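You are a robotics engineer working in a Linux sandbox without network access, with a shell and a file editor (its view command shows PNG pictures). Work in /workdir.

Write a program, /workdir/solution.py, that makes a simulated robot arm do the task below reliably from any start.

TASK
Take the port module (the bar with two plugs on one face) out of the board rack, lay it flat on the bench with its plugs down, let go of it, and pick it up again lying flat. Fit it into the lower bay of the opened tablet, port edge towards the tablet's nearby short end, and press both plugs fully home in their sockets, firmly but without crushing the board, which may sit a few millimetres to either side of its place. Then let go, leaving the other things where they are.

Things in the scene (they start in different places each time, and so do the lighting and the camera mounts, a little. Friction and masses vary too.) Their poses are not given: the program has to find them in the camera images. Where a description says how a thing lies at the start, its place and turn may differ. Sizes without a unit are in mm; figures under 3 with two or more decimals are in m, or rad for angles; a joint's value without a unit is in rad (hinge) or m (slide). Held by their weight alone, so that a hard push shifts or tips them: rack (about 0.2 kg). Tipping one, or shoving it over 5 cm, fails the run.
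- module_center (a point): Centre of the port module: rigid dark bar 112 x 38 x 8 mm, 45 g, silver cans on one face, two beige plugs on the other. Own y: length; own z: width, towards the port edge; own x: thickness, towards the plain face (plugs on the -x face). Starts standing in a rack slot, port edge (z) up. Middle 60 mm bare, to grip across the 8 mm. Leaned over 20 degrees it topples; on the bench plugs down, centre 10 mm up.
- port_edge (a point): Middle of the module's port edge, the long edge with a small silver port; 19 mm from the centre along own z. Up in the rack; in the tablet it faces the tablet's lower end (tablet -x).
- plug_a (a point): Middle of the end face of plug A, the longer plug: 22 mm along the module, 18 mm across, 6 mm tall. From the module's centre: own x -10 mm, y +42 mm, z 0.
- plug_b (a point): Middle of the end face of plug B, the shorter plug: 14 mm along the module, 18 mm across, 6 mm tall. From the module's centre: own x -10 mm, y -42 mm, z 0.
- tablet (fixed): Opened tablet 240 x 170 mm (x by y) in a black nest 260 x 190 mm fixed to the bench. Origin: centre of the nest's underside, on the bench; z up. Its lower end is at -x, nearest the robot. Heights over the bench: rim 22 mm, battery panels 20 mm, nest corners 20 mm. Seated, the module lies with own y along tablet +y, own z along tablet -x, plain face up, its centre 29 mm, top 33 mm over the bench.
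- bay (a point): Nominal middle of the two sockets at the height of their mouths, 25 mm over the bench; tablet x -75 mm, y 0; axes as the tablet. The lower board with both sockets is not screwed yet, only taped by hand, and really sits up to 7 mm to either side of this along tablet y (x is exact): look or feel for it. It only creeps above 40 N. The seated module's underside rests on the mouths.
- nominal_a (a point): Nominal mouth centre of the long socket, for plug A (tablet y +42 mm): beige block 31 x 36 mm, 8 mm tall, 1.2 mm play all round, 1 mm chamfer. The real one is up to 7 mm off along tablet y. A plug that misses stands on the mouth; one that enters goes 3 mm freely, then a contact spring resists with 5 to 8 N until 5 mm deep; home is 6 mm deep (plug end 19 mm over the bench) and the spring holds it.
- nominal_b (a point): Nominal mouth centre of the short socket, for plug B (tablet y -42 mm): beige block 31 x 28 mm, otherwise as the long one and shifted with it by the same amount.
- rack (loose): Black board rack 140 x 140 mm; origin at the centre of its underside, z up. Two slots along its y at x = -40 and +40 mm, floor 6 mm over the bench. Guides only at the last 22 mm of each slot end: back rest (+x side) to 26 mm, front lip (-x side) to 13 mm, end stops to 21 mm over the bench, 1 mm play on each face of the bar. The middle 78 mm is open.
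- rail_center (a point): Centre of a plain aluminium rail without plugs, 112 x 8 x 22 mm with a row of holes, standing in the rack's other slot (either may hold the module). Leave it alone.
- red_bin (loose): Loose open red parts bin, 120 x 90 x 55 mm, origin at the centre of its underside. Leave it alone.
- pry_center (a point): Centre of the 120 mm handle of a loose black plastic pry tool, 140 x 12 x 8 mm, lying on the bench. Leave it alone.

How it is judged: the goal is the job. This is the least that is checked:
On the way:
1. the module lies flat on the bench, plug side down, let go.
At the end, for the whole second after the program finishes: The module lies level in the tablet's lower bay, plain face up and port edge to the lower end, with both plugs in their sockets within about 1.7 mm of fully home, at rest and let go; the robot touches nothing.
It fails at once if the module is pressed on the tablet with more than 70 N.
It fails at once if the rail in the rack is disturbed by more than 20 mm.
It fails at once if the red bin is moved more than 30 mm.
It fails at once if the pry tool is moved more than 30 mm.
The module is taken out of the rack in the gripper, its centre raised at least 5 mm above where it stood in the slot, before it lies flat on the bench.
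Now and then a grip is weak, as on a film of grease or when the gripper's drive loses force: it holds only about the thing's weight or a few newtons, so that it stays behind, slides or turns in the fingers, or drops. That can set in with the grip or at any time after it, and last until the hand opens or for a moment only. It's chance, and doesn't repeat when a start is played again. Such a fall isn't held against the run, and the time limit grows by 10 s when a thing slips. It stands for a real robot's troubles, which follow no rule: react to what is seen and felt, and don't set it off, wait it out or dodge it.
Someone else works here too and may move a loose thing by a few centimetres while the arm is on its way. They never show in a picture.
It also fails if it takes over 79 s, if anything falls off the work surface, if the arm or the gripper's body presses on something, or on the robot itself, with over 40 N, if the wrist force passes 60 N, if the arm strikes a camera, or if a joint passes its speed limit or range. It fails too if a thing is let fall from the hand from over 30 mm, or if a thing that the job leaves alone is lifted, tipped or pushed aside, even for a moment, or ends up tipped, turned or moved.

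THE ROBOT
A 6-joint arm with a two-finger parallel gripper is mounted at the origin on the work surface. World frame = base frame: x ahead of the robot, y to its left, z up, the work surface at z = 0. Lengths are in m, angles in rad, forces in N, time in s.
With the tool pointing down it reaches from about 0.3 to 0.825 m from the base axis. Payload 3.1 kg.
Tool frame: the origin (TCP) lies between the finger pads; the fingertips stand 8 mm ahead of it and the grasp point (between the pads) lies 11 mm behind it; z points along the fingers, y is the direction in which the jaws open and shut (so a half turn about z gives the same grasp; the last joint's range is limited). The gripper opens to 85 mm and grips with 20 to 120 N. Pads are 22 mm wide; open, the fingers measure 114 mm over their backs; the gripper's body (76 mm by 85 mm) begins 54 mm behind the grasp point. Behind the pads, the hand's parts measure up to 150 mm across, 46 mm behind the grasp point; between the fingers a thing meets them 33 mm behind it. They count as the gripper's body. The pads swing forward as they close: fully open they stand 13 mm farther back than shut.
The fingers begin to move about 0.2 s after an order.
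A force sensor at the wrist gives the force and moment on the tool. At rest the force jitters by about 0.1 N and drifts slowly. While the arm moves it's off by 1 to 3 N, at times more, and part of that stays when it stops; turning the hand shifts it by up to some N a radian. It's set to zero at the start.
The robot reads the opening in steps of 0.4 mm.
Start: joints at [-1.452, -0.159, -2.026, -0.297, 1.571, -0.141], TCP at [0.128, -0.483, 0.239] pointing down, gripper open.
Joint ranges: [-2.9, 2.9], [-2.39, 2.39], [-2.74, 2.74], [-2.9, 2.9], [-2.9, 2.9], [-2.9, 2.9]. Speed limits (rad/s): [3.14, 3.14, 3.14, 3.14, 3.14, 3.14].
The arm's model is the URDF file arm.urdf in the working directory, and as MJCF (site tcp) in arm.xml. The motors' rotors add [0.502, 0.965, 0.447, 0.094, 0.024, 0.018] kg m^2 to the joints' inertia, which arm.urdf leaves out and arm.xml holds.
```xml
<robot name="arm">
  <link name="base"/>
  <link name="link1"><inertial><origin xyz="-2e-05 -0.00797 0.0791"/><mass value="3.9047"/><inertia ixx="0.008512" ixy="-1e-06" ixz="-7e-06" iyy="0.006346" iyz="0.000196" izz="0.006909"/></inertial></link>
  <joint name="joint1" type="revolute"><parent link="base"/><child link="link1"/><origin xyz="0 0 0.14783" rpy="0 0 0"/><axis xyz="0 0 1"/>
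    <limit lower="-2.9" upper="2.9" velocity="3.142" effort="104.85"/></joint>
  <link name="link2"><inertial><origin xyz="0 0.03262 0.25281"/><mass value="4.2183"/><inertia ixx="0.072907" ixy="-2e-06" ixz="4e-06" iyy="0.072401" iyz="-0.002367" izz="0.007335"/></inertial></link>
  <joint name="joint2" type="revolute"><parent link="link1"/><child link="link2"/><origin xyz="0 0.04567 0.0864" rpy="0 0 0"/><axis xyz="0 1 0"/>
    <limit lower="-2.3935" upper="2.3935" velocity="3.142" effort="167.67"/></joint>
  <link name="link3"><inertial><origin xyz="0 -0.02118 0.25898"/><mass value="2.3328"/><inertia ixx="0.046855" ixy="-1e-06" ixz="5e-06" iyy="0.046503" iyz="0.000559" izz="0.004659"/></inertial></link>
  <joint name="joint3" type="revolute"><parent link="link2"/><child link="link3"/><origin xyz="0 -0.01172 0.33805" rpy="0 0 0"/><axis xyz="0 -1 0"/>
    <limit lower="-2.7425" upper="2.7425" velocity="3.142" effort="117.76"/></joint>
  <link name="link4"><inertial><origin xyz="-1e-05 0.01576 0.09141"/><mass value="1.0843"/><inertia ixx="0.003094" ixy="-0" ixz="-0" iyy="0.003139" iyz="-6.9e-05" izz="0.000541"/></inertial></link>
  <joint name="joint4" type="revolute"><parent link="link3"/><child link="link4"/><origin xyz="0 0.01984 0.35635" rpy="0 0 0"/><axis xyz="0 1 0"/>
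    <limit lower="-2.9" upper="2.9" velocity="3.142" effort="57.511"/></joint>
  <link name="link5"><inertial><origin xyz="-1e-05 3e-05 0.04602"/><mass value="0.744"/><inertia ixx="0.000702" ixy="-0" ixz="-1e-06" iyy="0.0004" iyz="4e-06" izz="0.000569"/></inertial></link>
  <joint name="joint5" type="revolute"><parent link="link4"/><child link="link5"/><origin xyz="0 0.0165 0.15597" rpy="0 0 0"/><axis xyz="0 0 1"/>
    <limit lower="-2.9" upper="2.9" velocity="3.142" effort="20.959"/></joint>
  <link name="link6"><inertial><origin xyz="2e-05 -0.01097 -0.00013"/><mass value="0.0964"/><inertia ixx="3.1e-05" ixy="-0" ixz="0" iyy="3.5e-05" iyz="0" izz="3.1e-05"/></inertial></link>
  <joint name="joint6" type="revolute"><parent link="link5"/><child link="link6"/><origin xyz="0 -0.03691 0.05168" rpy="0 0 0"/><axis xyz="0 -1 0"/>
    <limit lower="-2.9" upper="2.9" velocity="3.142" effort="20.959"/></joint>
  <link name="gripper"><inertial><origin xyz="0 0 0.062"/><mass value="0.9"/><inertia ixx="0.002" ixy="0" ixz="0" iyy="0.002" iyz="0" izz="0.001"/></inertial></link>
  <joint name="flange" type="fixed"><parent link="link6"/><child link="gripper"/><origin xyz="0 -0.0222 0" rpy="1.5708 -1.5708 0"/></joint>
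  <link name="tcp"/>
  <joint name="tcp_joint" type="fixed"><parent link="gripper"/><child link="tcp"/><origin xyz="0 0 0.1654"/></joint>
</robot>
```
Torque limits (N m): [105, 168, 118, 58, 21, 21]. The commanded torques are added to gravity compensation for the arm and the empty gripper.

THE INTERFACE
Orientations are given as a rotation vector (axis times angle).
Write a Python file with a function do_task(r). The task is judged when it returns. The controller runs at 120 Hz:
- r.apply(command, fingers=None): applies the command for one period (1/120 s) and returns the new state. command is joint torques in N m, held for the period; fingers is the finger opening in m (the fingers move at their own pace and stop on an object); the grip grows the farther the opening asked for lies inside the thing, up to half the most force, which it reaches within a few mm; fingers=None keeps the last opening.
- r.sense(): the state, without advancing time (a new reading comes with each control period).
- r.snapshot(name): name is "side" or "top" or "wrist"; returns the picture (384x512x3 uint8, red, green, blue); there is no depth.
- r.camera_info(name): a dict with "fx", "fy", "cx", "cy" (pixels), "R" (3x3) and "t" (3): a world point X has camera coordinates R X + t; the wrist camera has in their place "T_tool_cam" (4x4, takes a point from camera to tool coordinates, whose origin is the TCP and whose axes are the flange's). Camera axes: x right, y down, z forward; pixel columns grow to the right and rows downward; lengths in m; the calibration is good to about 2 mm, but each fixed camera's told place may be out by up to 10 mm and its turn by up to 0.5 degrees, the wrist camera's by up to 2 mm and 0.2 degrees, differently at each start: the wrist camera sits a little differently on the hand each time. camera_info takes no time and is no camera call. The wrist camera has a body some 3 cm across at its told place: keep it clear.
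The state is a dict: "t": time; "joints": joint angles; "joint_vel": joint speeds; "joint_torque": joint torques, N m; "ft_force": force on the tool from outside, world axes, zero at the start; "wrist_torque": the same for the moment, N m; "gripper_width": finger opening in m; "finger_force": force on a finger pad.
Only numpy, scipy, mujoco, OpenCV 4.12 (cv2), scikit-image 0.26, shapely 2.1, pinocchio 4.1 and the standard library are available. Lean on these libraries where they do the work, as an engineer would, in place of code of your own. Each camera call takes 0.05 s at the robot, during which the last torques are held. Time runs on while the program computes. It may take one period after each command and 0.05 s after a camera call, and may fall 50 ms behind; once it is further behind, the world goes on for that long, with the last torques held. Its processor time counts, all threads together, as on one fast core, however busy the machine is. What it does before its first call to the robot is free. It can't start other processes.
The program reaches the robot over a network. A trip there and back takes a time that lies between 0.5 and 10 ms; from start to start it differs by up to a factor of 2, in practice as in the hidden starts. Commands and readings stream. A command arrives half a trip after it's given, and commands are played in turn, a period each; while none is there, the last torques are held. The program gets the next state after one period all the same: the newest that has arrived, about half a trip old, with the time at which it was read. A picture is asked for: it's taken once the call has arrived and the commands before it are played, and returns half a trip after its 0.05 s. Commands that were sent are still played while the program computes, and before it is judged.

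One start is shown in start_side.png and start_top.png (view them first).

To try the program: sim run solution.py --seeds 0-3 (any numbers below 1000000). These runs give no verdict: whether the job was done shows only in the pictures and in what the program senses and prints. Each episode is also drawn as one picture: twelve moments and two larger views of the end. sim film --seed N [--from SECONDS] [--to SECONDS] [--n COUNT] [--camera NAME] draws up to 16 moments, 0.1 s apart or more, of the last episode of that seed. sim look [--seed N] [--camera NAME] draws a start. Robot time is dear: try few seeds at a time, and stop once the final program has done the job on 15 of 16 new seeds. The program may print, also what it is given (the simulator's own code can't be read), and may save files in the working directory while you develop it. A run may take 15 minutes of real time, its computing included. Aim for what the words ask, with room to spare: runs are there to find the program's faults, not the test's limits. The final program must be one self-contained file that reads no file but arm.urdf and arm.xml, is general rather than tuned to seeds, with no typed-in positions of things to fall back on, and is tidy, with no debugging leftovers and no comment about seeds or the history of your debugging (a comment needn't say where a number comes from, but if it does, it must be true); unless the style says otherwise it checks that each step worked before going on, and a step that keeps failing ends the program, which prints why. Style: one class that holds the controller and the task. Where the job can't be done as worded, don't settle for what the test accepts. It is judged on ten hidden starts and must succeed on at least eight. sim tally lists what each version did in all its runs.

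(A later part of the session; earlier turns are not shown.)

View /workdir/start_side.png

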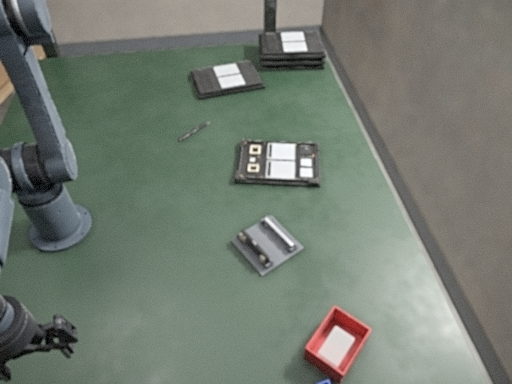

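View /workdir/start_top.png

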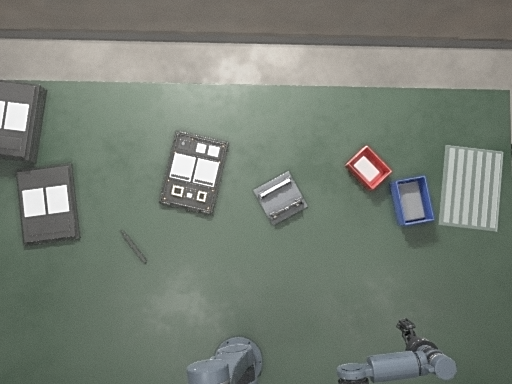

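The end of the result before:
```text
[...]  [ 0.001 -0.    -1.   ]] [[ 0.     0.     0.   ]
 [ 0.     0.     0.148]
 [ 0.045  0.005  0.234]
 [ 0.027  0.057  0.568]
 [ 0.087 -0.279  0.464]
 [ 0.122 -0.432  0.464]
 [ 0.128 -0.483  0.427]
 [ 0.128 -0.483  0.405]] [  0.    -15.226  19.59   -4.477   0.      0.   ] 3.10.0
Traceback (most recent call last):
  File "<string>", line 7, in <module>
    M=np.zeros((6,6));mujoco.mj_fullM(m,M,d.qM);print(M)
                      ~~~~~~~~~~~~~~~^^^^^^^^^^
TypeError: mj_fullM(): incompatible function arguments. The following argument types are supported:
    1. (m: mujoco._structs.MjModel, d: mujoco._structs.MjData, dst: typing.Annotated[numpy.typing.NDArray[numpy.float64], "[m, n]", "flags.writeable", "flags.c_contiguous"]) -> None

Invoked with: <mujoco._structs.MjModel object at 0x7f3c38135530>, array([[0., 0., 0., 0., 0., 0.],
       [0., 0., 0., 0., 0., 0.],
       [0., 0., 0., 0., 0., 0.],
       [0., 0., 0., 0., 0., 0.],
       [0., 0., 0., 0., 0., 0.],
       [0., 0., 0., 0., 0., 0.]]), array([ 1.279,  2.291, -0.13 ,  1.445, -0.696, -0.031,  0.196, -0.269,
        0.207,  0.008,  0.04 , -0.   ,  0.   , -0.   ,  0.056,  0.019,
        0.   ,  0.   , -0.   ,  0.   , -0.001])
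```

```bash
cd /workdir; cat > dev/base.py <<'E'
import numpy as np, cv2, pickle, mujoco
from scipy.spatial.transform import Rotation as Rot
DT=1/120
def Rz(a): return Rot.from_rotvec([0,0,a]).as_matrix()
def down(yaw): return Rz(yaw)@np.diag([1.,-1,-1])
class C:
    FR=np.array([5.,9,8.5,3,.9,1.])
    def __init__(s,r):
        s.m=mujoco.MjModel.from_xml_path('arm.xml');s.m.opt.gravity[:]=0;s.d=mujoco.MjData(s.m)
        s.r=r;s.s=r.sense();s.q=s.s['joints'].copy();s.I=np.zeros(6);s.log=[];s.shots=[];s.f=.085
    def fk(s,q):
        s.d.qpos[:]=q;mujoco.mj_kinematics(s.m,s.d);return s.d.site_xpos[0].copy(),s.d.site_xmat[0].reshape(3,3).copy()
    def ik(s,p,R,q):
        q=q.copy();J=np.zeros((6,6))
        for i in range(60):
            pp,RR=s.fk(q);e=np.r_[p-pp,Rot.from_matrix(R@RR.T).as_rotvec()]
            if np.abs(e).max()<1e-6:break
            mujoco.mj_comPos(s.m,s.d);mujoco.mj_jacSite(s.m,s.d,J[:3],J[3:],0)
            dq=np.linalg.solve(J.T@J+1e-6*np.eye(6),J.T@e);q+=dq*min(1,.3/np.abs(dq).max())
        return q
    def step(s,q,v,a):
        st=s.s;s.d.qpos[:]=st['joints'];s.d.qvel[:]=v;mujoco.mj_forward(s.m,s.d)
        M=np.zeros((6,6));mujoco.mj_fullM(s.m,s.d,M)
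        e=q-st['joints'];ev=v-st['joint_vel']
        s.I+=M@e*900*6*DT
        s.I=np.clip(s.I,-1.5*s.FR,1.5*s.FR)
        u=M@(a+900*e+42*ev)+s.d.qfrc_bias+s.I+s.FR*np.tanh((v+a*.02)/.01)
        s.q=q;s.s=s.r.apply(u,s.f)
        s.log.append(np.r_[st['t'],q,v,st['joints'],st['joint_vel'],u,s.I,st['ft_force'],st['wrist_torque'],st['gripper_width'],st['finger_force'],st['joint_torque'],a])
    def mj(s,q1,T):
        q0=s.q.copy();n=int(T/DT)
        for i in range(1,n+1):
            x=i/n;s.step(q0+(q1-q0)*(10*x**3-15*x**4+6*x**5),(q1-q0)*30*x*x*(1-x)**2/T,(q1-q0)*60*x*(1-x)*(1-2*x)/T/T)
    def go(s,p,R,T): s.mj(s.ik(np.array(p),R,s.q),T)
    def wait(s,T):
        for i in range(int(T/DT)): s.step(s.q,np.zeros(6),np.zeros(6))
    def shot(s,n,tag):
        im=s.r.snapshot(n);s.s=s.r.sense();p,R=s.fk(s.s['joints'])
        s.shots.append(dict(im=im,info=s.r.camera_info(n),p=p,R=R,tag=tag));cv2.imwrite(f'dev/s_{tag}.png',im[:,:,::-1])
E
cat dev/base.py > dev/p1.py; cat >> dev/p1.py <<'E'
def do_task(r):
    c=C(r);c.shot('top','top');i=r.camera_info('top')
    def px(u,v,z):
        o=-i['R'].T@i['t'];d=i['R'].T@[(u-i['cx'])/i['fx'],(v-i['cy'])/i['fy'],1];return o+d*(z-o[2])/d[2]
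    rack=px(336/600*512,191/600*512,.01);bay=px(226/600*512,271/600*512,.025);print(rack,bay)
    c.go([.45,-.1,.2],down(0),2);c.wait(.4)
    c.go([rack[0]-.02,rack[1],.15],down(0),1.2);c.wait(.4);c.shot('wrist','r0')
    c.go([rack[0],rack[1]-.02,.12],down(np.pi/2),1.5);c.wait(.4);c.shot('wrist','r1')
    c.go([rack[0]+.04,rack[1]-.02,.07],down(np.pi/2),1.);c.wait(.4);c.shot('wrist','r2')
    c.go([rack[0]-.12,rack[1]-.02,.12],Rot.from_rotvec([0,-.6,0]).as_matrix()@down(np.pi/2),1.2);c.wait(.4);c.shot('wrist','r3')
    c.go([bay[0],bay[1]-.02,.15],down(np.pi/2),1.5);c.wait(.4);c.shot('wrist','t0')
    c.go([bay[0],bay[1]-.02,.07],down(np.pi/2),1.);c.wait(.4);c.shot('wrist','t1')
    c.go([bay[0],bay[1]-.02,.065],down(np.pi/2),1.);c.wait(1)
    c.go([bay[0]+.002,bay[1]-.02,.065],down(np.pi/2),.5);c.wait(1)
    c.go([bay[0],bay[1]+.02,.07],down(0),1.5);c.wait(.4)
    c.go([bay[0],bay[1]+.02,.07],down(-np.pi/2),1.5);c.wait(.4);c.shot('wrist','t2')
    c.f=.038;c.wait(1);c.shot('wrist','t3');c.f=0;c.wait(1);c.shot('wrist','t4')
    pickle.dump((np.array(c.log),c.shots),open('dev/p1.pkl','wb'))
E
sim run dev/p1.py --seeds 0; python -c "
import cv2,numpy as np
ims=[cv2.imread(f'dev/s_{i}.png') for i in 'r0 r1 r2 r3 t0 t1 t2 t3 t4'.split()]
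cv2.imwrite('m.png',np.vstack([np.hstack(ims[i:i+3]) for i in (0,3,6)]))"; python -c "import matplotlib"
```

View /workdir/m.png

```text
seed 0: ran (23.31 s)
  peaks (forces smoothed over 0.04 s; joint_speed as a share of its limit): {'wrist_N': 25.57, 'joint_speed': 0.67}
  printed:
    [ 0.67048196 -0.15164574  0.01      ] [0.44223286 0.16671308 0.025     ]
seed 0 drawn, picture: /workdir/pics/film_2_0.png
1 run
Traceback (most recent call last):
  File "<string>", line 1, in <module>
    import matplotlib
ModuleNotFoundError: No module named 'matplotlib'
```

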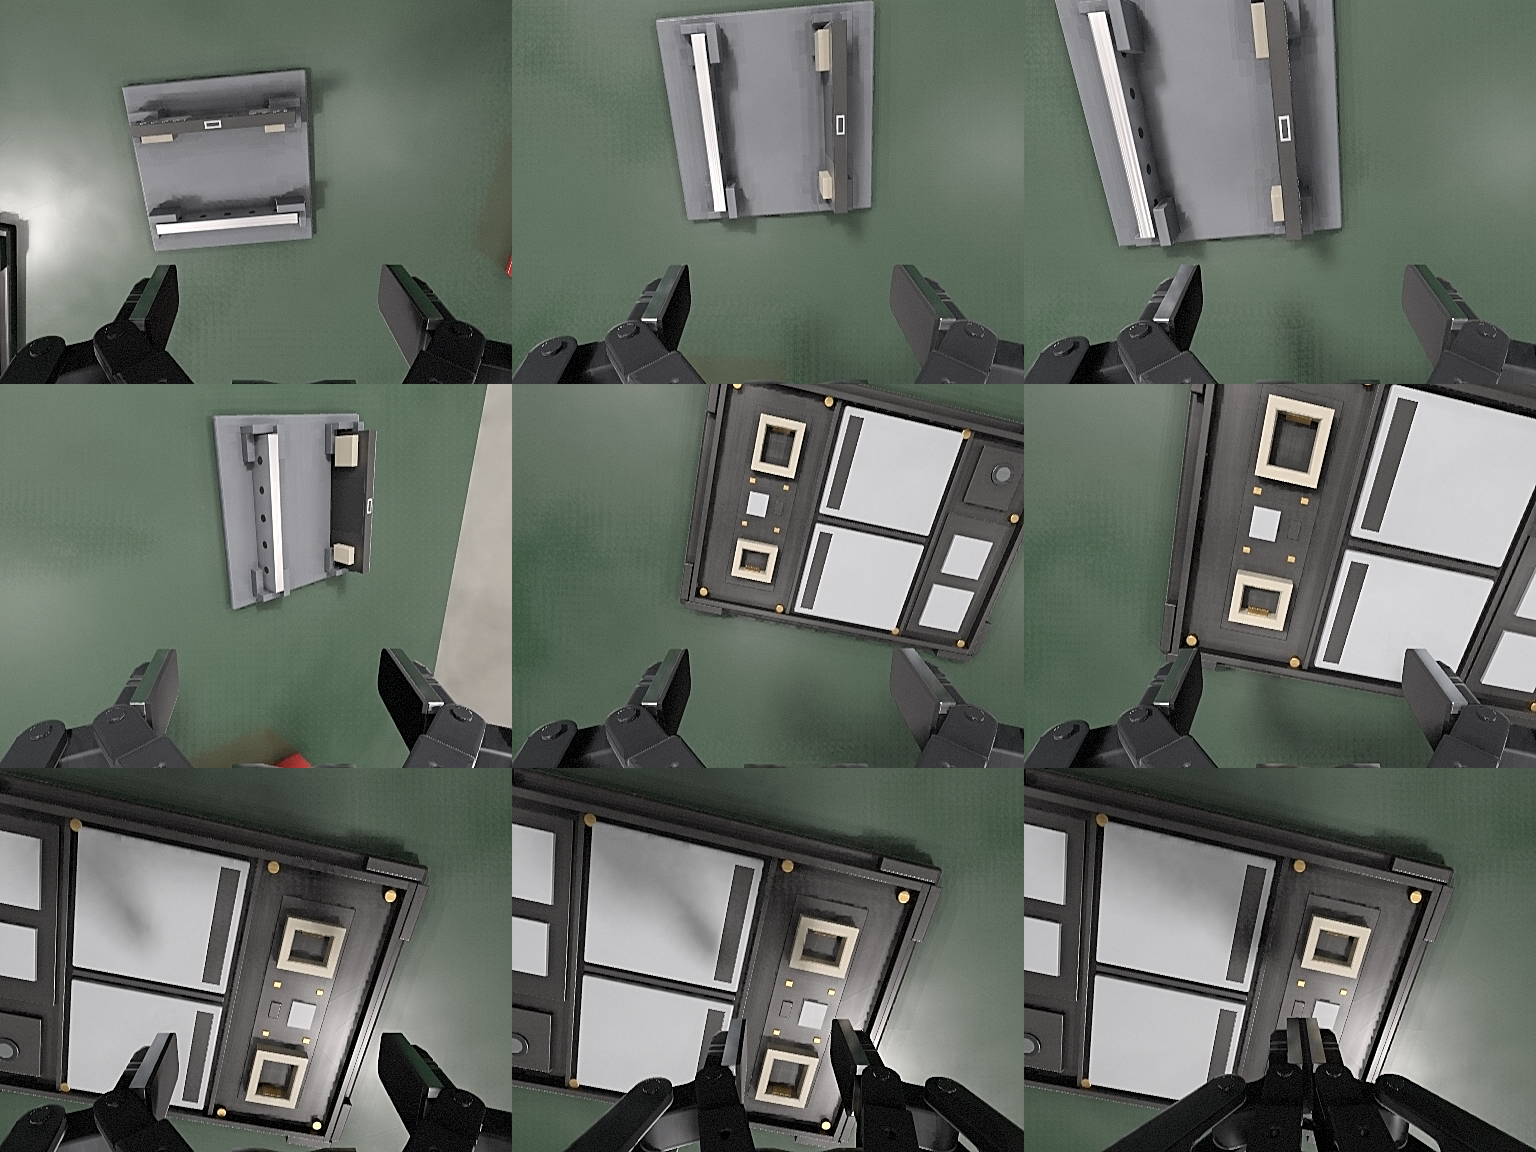

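```bash
cd /workdir; cat > dev/plot.py <<'E'
import numpy as np, cv2
COL=[(0,0,255),(0,160,0),(255,0,0),(0,180,200),(200,0,200),(200,180,0)]
def plot(t,panels,fn='m.png',W=1500,H=190):
    out=[]
    for name,Y in panels:
        Y=np.asarray(Y).reshape(len(t),-1);im=np.full((H,W,3),255,np.uint8);lo,hi=Y.min(),Y.max()+1e-9
        X=(t-t[0])/(t[-1]-t[0])*(W-1)
        for k in np.arange(np.ceil(t[0]),t[-1]):
            x=int((k-t[0])/(t[-1]-t[0])*(W-1));cv2.line(im,(x,0),(x,H),(230,230,230));cv2.putText(im,str(int(k)),(x,H-3),0,.35,(0,0,0))
        y0=int((hi)/(hi-lo)*(H-1));cv2.line(im,(0,y0),(W,y0),(200,200,200))
        for j in range(Y.shape[1]): cv2.polylines(im,[np.c_[X,(hi-Y[:,j])/(hi-lo)*(H-1)].astype(np.int32)],False,COL[j%6])
        cv2.putText(im,f'{name} [{lo:.4g},{hi:.4g}]',(5,14),0,.5,(0,0,0));im[-1]=0;out.append(im)
    cv2.imwrite(fn,np.vstack(out))
E
python -c "
import sys;sys.path.insert(0,'dev')
from plot import *;import pickle
L,_=pickle.load(open('dev/p1.pkl','rb'))
t=L[:,0];q=L[:,1:7];v=L[:,7:13];qm=L[:,13:19];vm=L[:,19:25];u=L[:,25:31];I=L[:,31:37];F=L[:,37:40]
plot(t,[('e',q-qm),('vm',vm),('u',u),('I',I),('F',F),('w',L[:,43])])"
```

View /workdir/m.png

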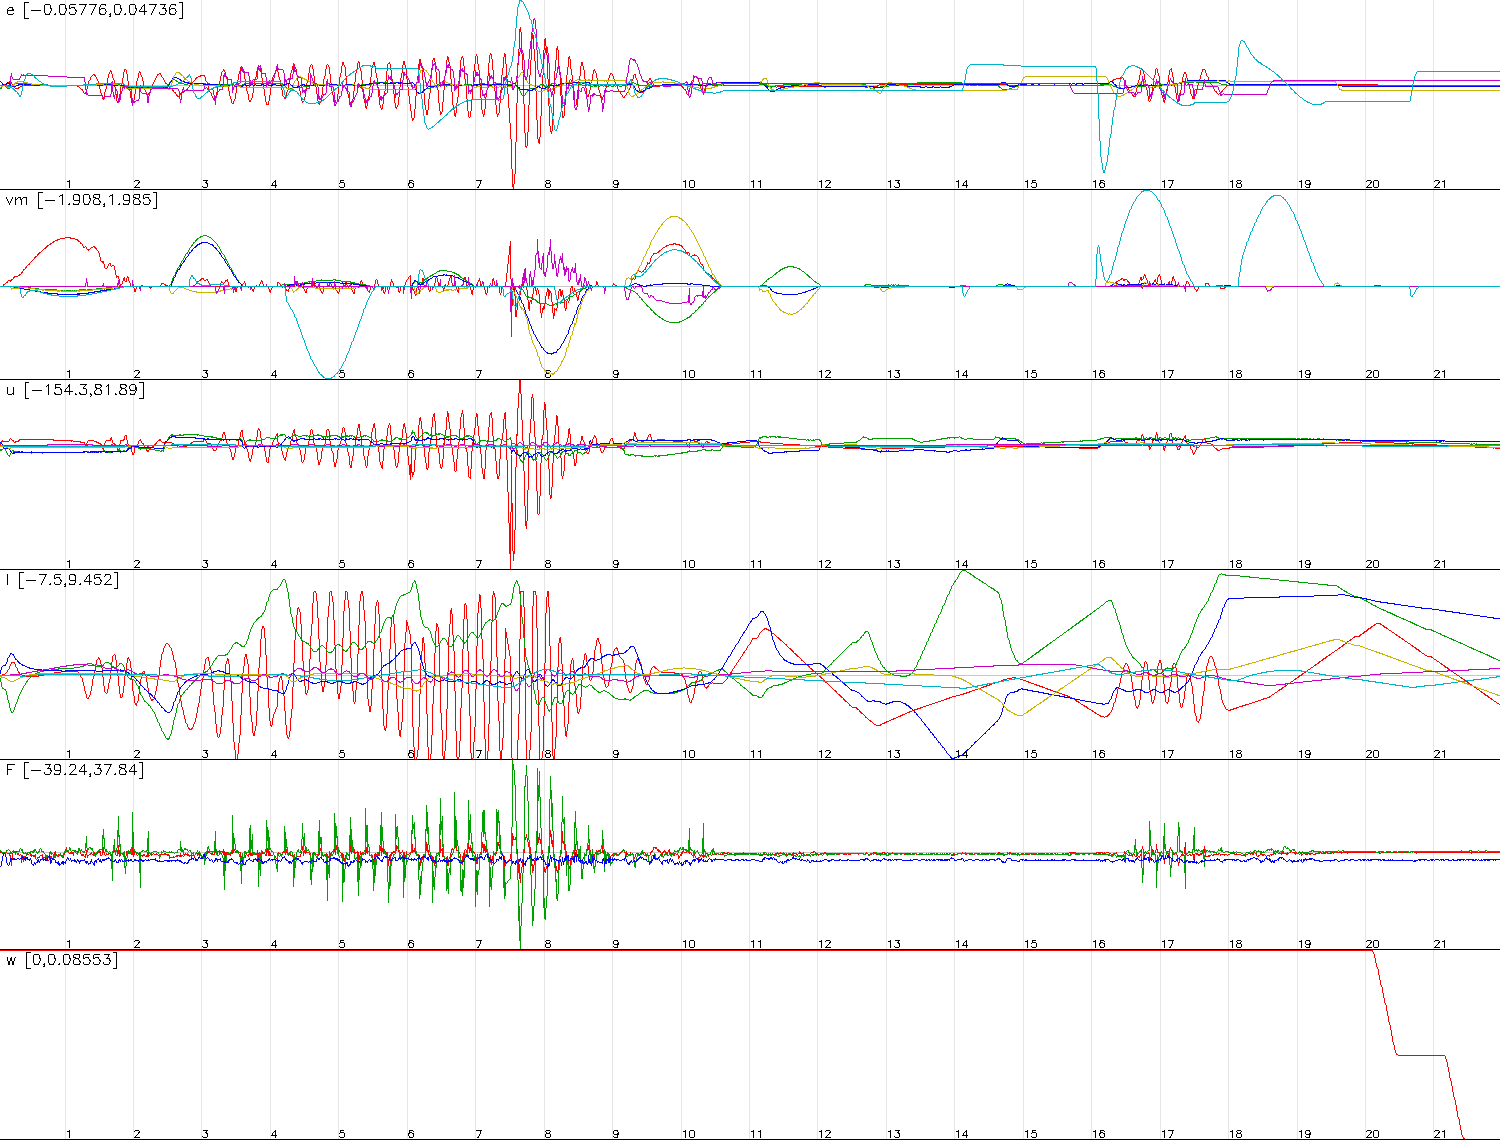

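```bash
cd /workdir; python -c "
import sys;sys.path.insert(0,'dev')
from plot import *;import pickle
L,_=pickle.load(open('dev/p1.pkl','rb'))
print(np.unique(np.round(np.diff(L[:,0]),4),return_counts=True))
L=L[(L[:,0]>6.3)&(L[:,0]<8.3)]
t=L[:,0];q=L[:,1:7];v=L[:,7:13];qm=L[:,13:19];vm=L[:,19:25];u=L[:,25:31];I=L[:,31:37];F=L[:,37:40]
dq=np.gradient(qm,t,axis=0)
plot(t,[('qm-q',(qm-q)[:,0]),('vm,dq',np.c_[vm[:,0],dq[:,0]]),('u,tau',np.c_[u[:,0],L[:,45]]),('F',F),('vm5,dq',np.c_[vm[:,4],dq[:,4]]),('u5',np.c_[u[:,4],L[:,49]])])"
```

View /workdir/m.png

```text
(array([0.0083, 0.0084, 0.0583, 0.0666]), array([1711,  860,    7,    1]))
```

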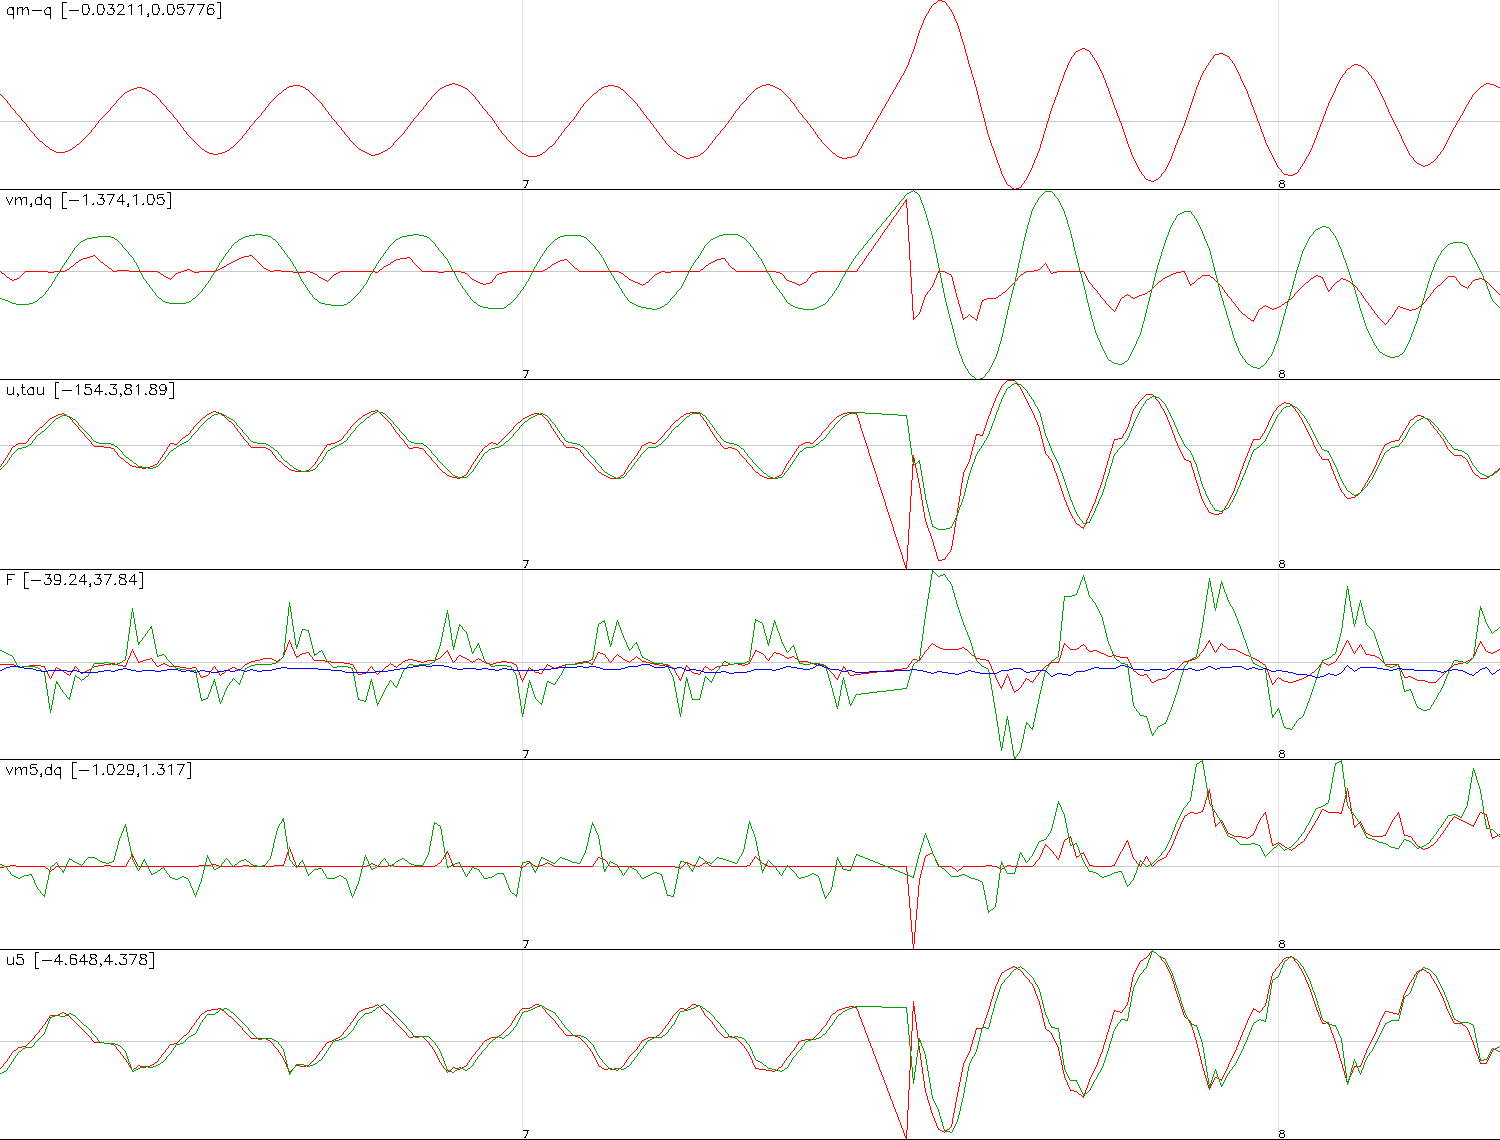

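```bash
cd /workdir; python -c "
import sys;sys.path.insert(0,'dev')
from plot import *;import pickle
L,_=pickle.load(open('dev/p1.pkl','rb'))
t=L[:,0];q=L[:,1:7];v=L[:,7:13];qm=L[:,13:19];vm=L[:,19:25];u=L[:,25:31];I=L[:,31:37];F=L[:,37:40]
d=np.diff(qm,axis=0)-(vm[1:]+vm[:-1])/2*np.diff(t)[:,None]
d[np.diff(t)>.02]=0
D=np.cumsum(d,0)
plot(t[1:],[(f'defl{j}',D[:,j]) for j in range(6)])
print(qm[-40:].std(0),vm[-40:].std(0)); print(qm[-8:])
import mujoco
m=mujoco.MjModel.from_xml_path('arm.xml');dd=mujoco.MjData(m);dd.qpos[:]=qm[-1];mujoco.mj_forward(m,dd);M=np.zeros((6,6));mujoco.mj_fullM(m,dd,M);print(M.round(3))
for j in range(6):
  k=(np.abs(vm[:,j])>.08)&((t>9)|(j!=0))
  acc=[]
  for i in np.where(k)[0]:
    dd.qpos[:]=qm[i];dd.qvel[:]=v[i];dd.qacc[:]=L[i,51:57];mujoco.mj_inverse(m,dd);g=dd.qfrc_inverse[j]
    acc.append([L[i,45+j]-g,np.sign(vm[i,j]),vm[i,j],np.sign(vm[i,j])*abs(g),1])
  A=np.array(acc);x=np.linalg.lstsq(A[:,1:],A[:,0],rcond=None)[0];print(j,x.round(3),(A[:,0]-A[:,1:]@x).std())
"
```

View /workdir/m.png

```text
[1.76204636e-06 2.36793935e-06 2.80375122e-06 2.36969902e-06
 1.87342964e-06 1.35669227e-06] [0.00096047 0.00080814 0.00092158 0.00094184 0.00093663 0.00082737]
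[[ 0.25333598  0.12154028 -2.33152169 -0.88003362  1.56840311  1.81556974]
 [ 0.25333474  0.12154134 -2.33151939 -0.88003327  1.56839986  1.81556966]
 [ 0.25333295  0.12153964 -2.33151992 -0.88003438  1.56840013  1.81556934]
 [ 0.25333367  0.12153915 -2.33151791 -0.88003264  1.56840466  1.81556857]
 [ 0.25333681  0.12153879 -2.3315173  -0.88003557  1.56840697  1.81556817]
 [ 0.25333761  0.1215381  -2.33151692 -0.88003376  1.5684025   1.81556787]
 [ 0.25333852  0.1215353  -2.33151627 -0.88003915  1.56840448  1.8155682 ]
 [ 0.25333574  0.12153521 -2.33151686 -0.88003698  1.56840529  1.81556915]]
[[ 1.214e+00 -9.400e-02 -6.800e-02  8.000e-03  5.400e-02 -1.000e-03]
 [-9.400e-02  2.039e+00 -5.380e-01  2.170e-01  0.000e+00 -0.000e+00]
 [-6.800e-02 -5.380e-01  1.380e+00 -2.360e-01 -0.000e+00  0.000e+00]
 [ 8.000e-03  2.170e-01 -2.360e-01  1.960e-01  0.000e+00 -0.000e+00]
 [ 5.400e-02  0.000e+00 -0.000e+00  0.000e+00  4.000e-02 -0.000e+00]
 [-1.000e-03 -0.000e+00  0.000e+00 -0.000e+00 -0.000e+00  1.900e-02]]
0 [ 5.136 -1.477 -0.451  0.845] 2.4038196313819196
1 [5.649 0.6   0.186 0.   ] 1.410298095939248
2 [6.303 0.335 0.084 0.05 ] 0.7998656691455566
3 [ 3.614  0.204 -0.19   0.025] 0.24026918706661038
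4 [ 0.717 -0.809  1.396 -0.027] 1.0353278396297076
5 [ 0.906  0.078 -0.045  0.   ] 0.03812565660024069
```

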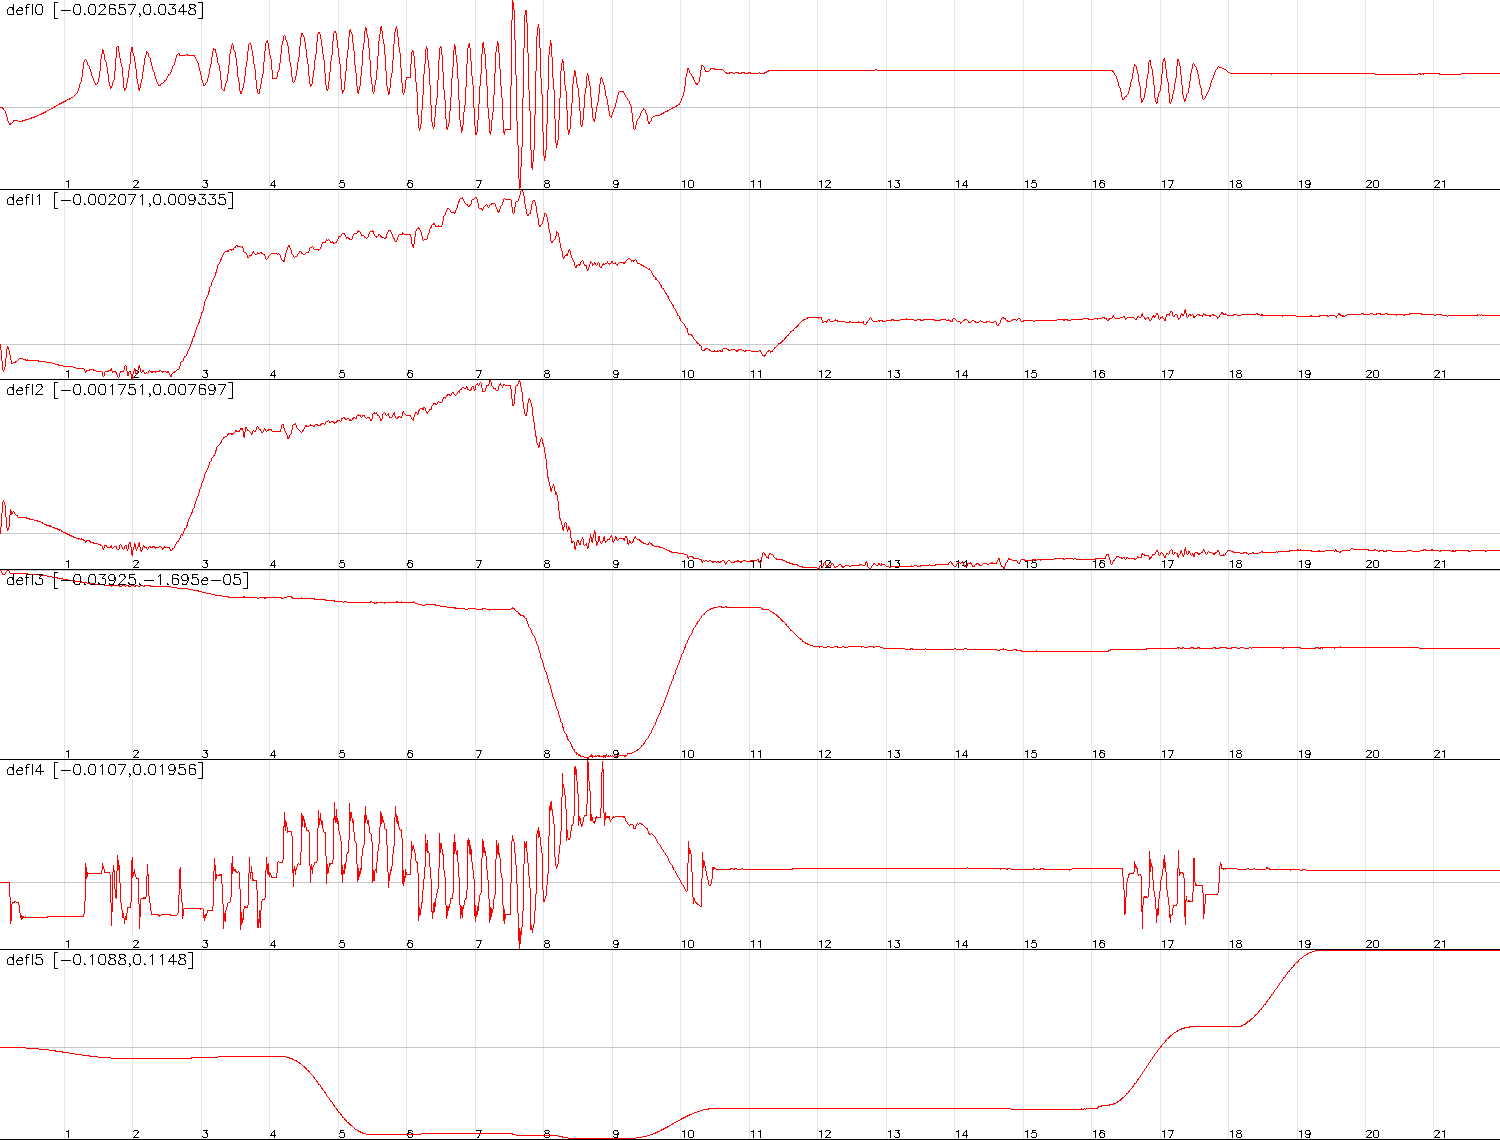

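```bash
cd /workdir; python -c "
import sys;sys.path.insert(0,'dev')
from plot import *;import pickle
L0,_=pickle.load(open('dev/p1.pkl','rb'))
P=[]
L=L0[(L0[:,0]>15.9)&(L0[:,0]<18.5)]
t=L[:,0];q=L[:,1:7];v=L[:,7:13];qm=L[:,13:19];vm=L[:,19:25];u=L[:,25:31];I=L[:,31:37];F=L[:,37:40]
dq=np.gradient(qm,t,axis=0);dd=np.gradient(dq,t,axis=0)
D=np.cumsum(dq-vm,0)/120
plot(t,[('vm,dq',np.c_[vm[:,0],dq[:,0]]),('D',D[:,0]),('acc',dd[:,0]),('u',u[:,0]),('v6',np.c_[vm[:,5],dq[:,5]]-v[:,5:6]),('u6',u[:,5]),('v5',np.c_[vm[:,4],dq[:,4]])],H=160)
"
```

View /workdir/m.png

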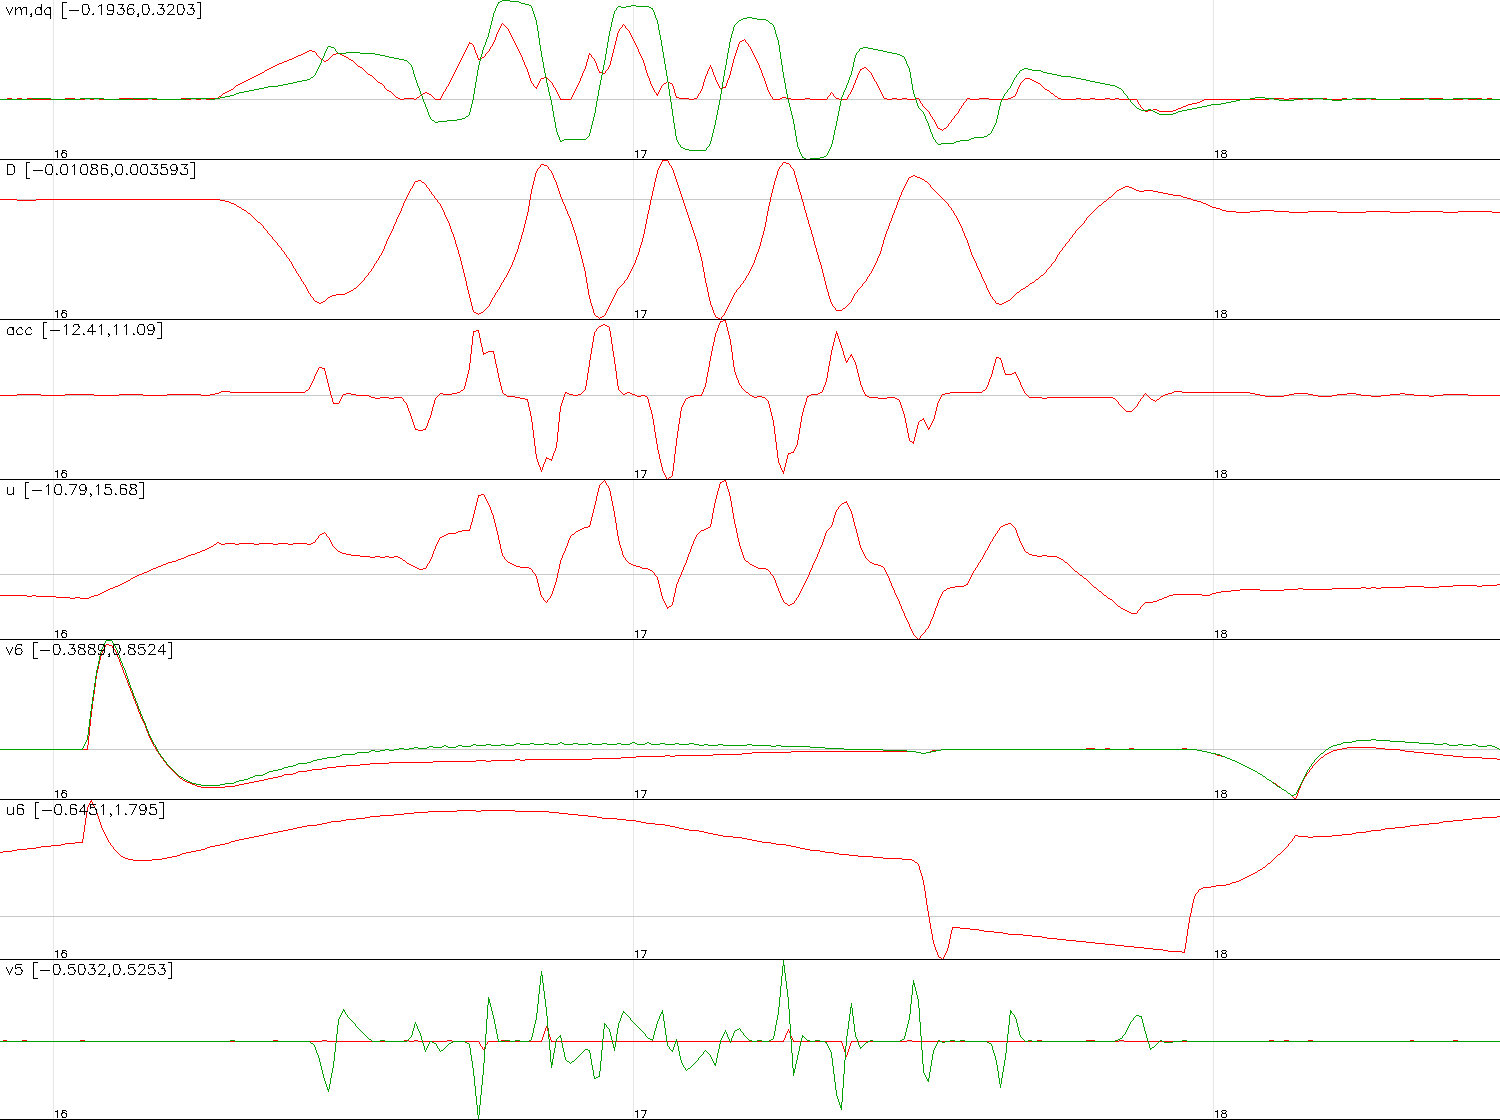

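```bash
cd /workdir; cat > dev/tune.py <<'E'
import numpy as np,sys
np.set_printoptions(precision=3,suppress=True,linewidth=160)
def sim(P,Jm,Jl,k,b,Fm,Fl,FR,delay,load=0,scale=1):
    kp,kdm,kdl,ki,lam,v0,ff=P.T;N=len(P);J=Jm+Jl;h=1/1200
    th=np.zeros(N);w=th.copy();q=th+np.sign(load)*b+load/k;qd=th.copy();I=th.copy();qp=q.copy();buf=[th.copy()]*delay
    cost=th.copy();ref=0;errs=[];acc=th.copy()
    for dq,T in [(.8,1.2),(-.1,.7),(.01,.5),(-.004,.4),(-.3,.8),(.002,.6)]:
        dq*=scale;n=int(T*120);es=0
        for i in range(n+60):
            x=min(1,i/n);r=ref+dq*(10*x**3-15*x**4+6*x**5);v=dq*30*x*x*(1-x)**2/T;a=dq*60*x*(1-x)*(1-2*x)/T/T
            e=r-q;vl=(q-qp)*120;qp=q.copy()
            I=np.clip(I+J*ki*e/120,-.6*FR,.6*FR)
            u=J*(a+kp*e+kdm*(v-w)+kdl*(v-vl))+I+ff*FR*np.tanh((v+lam*e)/v0)
            for s in range(10):
                buf.append(u);uu=buf.pop(0)
                d=th-q;dz=d-np.clip(d,-b,b);tc=k*dz+(dz!=0)*.003*k*(w-qd)
                wn=w+h*(uu-load-tc)/Jm;f=Fm*(1+.3*np.exp(-(w/.02)**2))*h/Jm;w=wn-np.clip(wn,-f,f);th=th+h*w
                qn=qd+h*(tc+load)/Jl;f=Fl*h/Jl;qn=qn-np.clip(qn-w,-f,f);acc+=((qn-qd)/h-a)**2*h;qd=qn;q=q+h*qd
            cost+=np.abs(e)*(1 if i>n+15 else .15)/120
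            if i>n+25: es=np.maximum(es,np.abs(e))
        ref+=dq;errs.append(es)
    return np.nan_to_num(cost*1e3,nan=1e3),np.array(errs).T*1e3,np.sqrt(acc)
cases={'1':[(.5,Jl,3000,.0045,F,.25,4.5,d) for Jl,F,d in[(.7,3.5,15),(2.2,5.5,20),(1.2,4.5,10),(.7,5.5,20),(2.2,3.5,10)]],
'2':[(.96,Jl,8000,.004,F,.3,9,d,25) for Jl,F,d in[(1,7,20),(2.4,12,20),(1.2,11,10),(2.4,7,10)]],
'4':[(.094,.1,1500,.004,F,.1,2.8,d,4.4) for F,d in[(2.2,20),(3.5,20),(3.5,10)]],
'5':[(.024,.016,500,.004,F,.03,.85,d) for F,d in[(.7,20),(1.1,20),(1.1,10)]],
'6':[(.018,.002,200,.0001,F,.03,.9,d) for F,d in[(.7,20),(1.1,20),(1.1,10)]]}
key=sys.argv[1];rng=np.random.default_rng(0)
mu=np.log([400,25,10,1500,6,.02,.7]);sd=np.array([.7,.5,.7,1,.8,.8,.3])
for it in range(6):
    P=np.exp(mu+sd*rng.normal(size=(400,7)));P[0]=np.exp(mu);R=[sim(P,*c) for c in cases[key]]
    c=sum(r[0]+r[2]*{'1':.3,'2':.3,'4':.1,'5':.05,'6':.05}[key] for r in R);b=np.argsort(c)[:30];mu=np.log(P[b]).mean(0);sd=np.log(P[b]).std(0)*1.2
print(key,P[0],sd,c[0]);[print(r[1][0],r[2][0]) for r in R]
E
for k in 1 2 4 5 6; do OMP_NUM_THREADS=1 python dev/tune.py $k > dev/t$k.txt 2>/dev/null & done; wait; cat dev/t?.txt
```

```text
1 [ 276.69    11.765   22.575 1557.525    6.901    0.004    0.713] [0.11  0.063 0.109 0.511 0.976 1.007 0.112] 27.093294365602215
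[0.831 1.927 1.638 1.407 1.075 1.321] 2.9212570570782233
[2.954 6.732 1.001 1.388 1.7   0.31 ] 2.653763732874637
[1.967 1.716 0.202 0.665 5.705 0.59 ] 2.188449282252511
[1.809 1.99  1.24  6.799 2.593 0.593] 4.167431005771624
[0.12  3.325 3.067 0.313 3.452 0.394] 1.3137806106780558
2 [ 440.091   17.466   22.419 6488.148   20.458    0.004    0.953] [0.202 0.22  0.161 0.266 0.57  0.7   0.034] 7.650361512203358
[0.34  0.413 0.128 0.291 0.304 0.208] 2.34747594945508
[0.766 0.994 0.25  0.077 0.972 1.028] 1.6921094297613057
[0.261 0.875 0.055 0.355 0.258 0.929] 1.8613197468092217
[0.226 0.249 0.128 0.256 0.118 0.151] 1.320882325322565
4 [  730.759    54.722     4.076 14346.771     8.913     0.012     0.949] [0.12  0.163 0.797 0.312 0.739 0.54  0.087] 10.048867516273198
[0.517 0.836 0.703 1.973 2.007 2.173] 5.57940068357982
[0.64  0.343 2.319 0.27  0.411 1.589] 5.518958946893149
[0.003 0.911 0.494 0.306 0.202 1.798] 3.5744554145003677
5 [ 713.28    35.709   11.039 2732.852    2.219    0.012    0.911] [0.132 0.208 0.517 0.475 0.932 1.011 0.083] 24.425412984032583
[0.403 0.026 2.378 1.622 0.83  1.17 ] 6.515764298228085
[0.275 2.894 7.106 3.106 3.552 1.552] 10.186387066823132
[0.554 3.311 6.689 2.689 2.096 0.096] 5.439770349475749
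6 [ 623.64    32.046    5.294 4423.386    6.405    0.013    0.86 ] [0.088 0.2   0.68  0.608 1.333 0.82  0.044] 27.76957089897622
[0.659 1.133 3.059 0.941 1.018 0.982] 8.301805285855357
[0.723 1.527 8.473 4.473 0.8   1.2  ] 10.618830998357248
[0.521 0.368 9.632 5.632 0.667 1.333] 7.318232570094716
```

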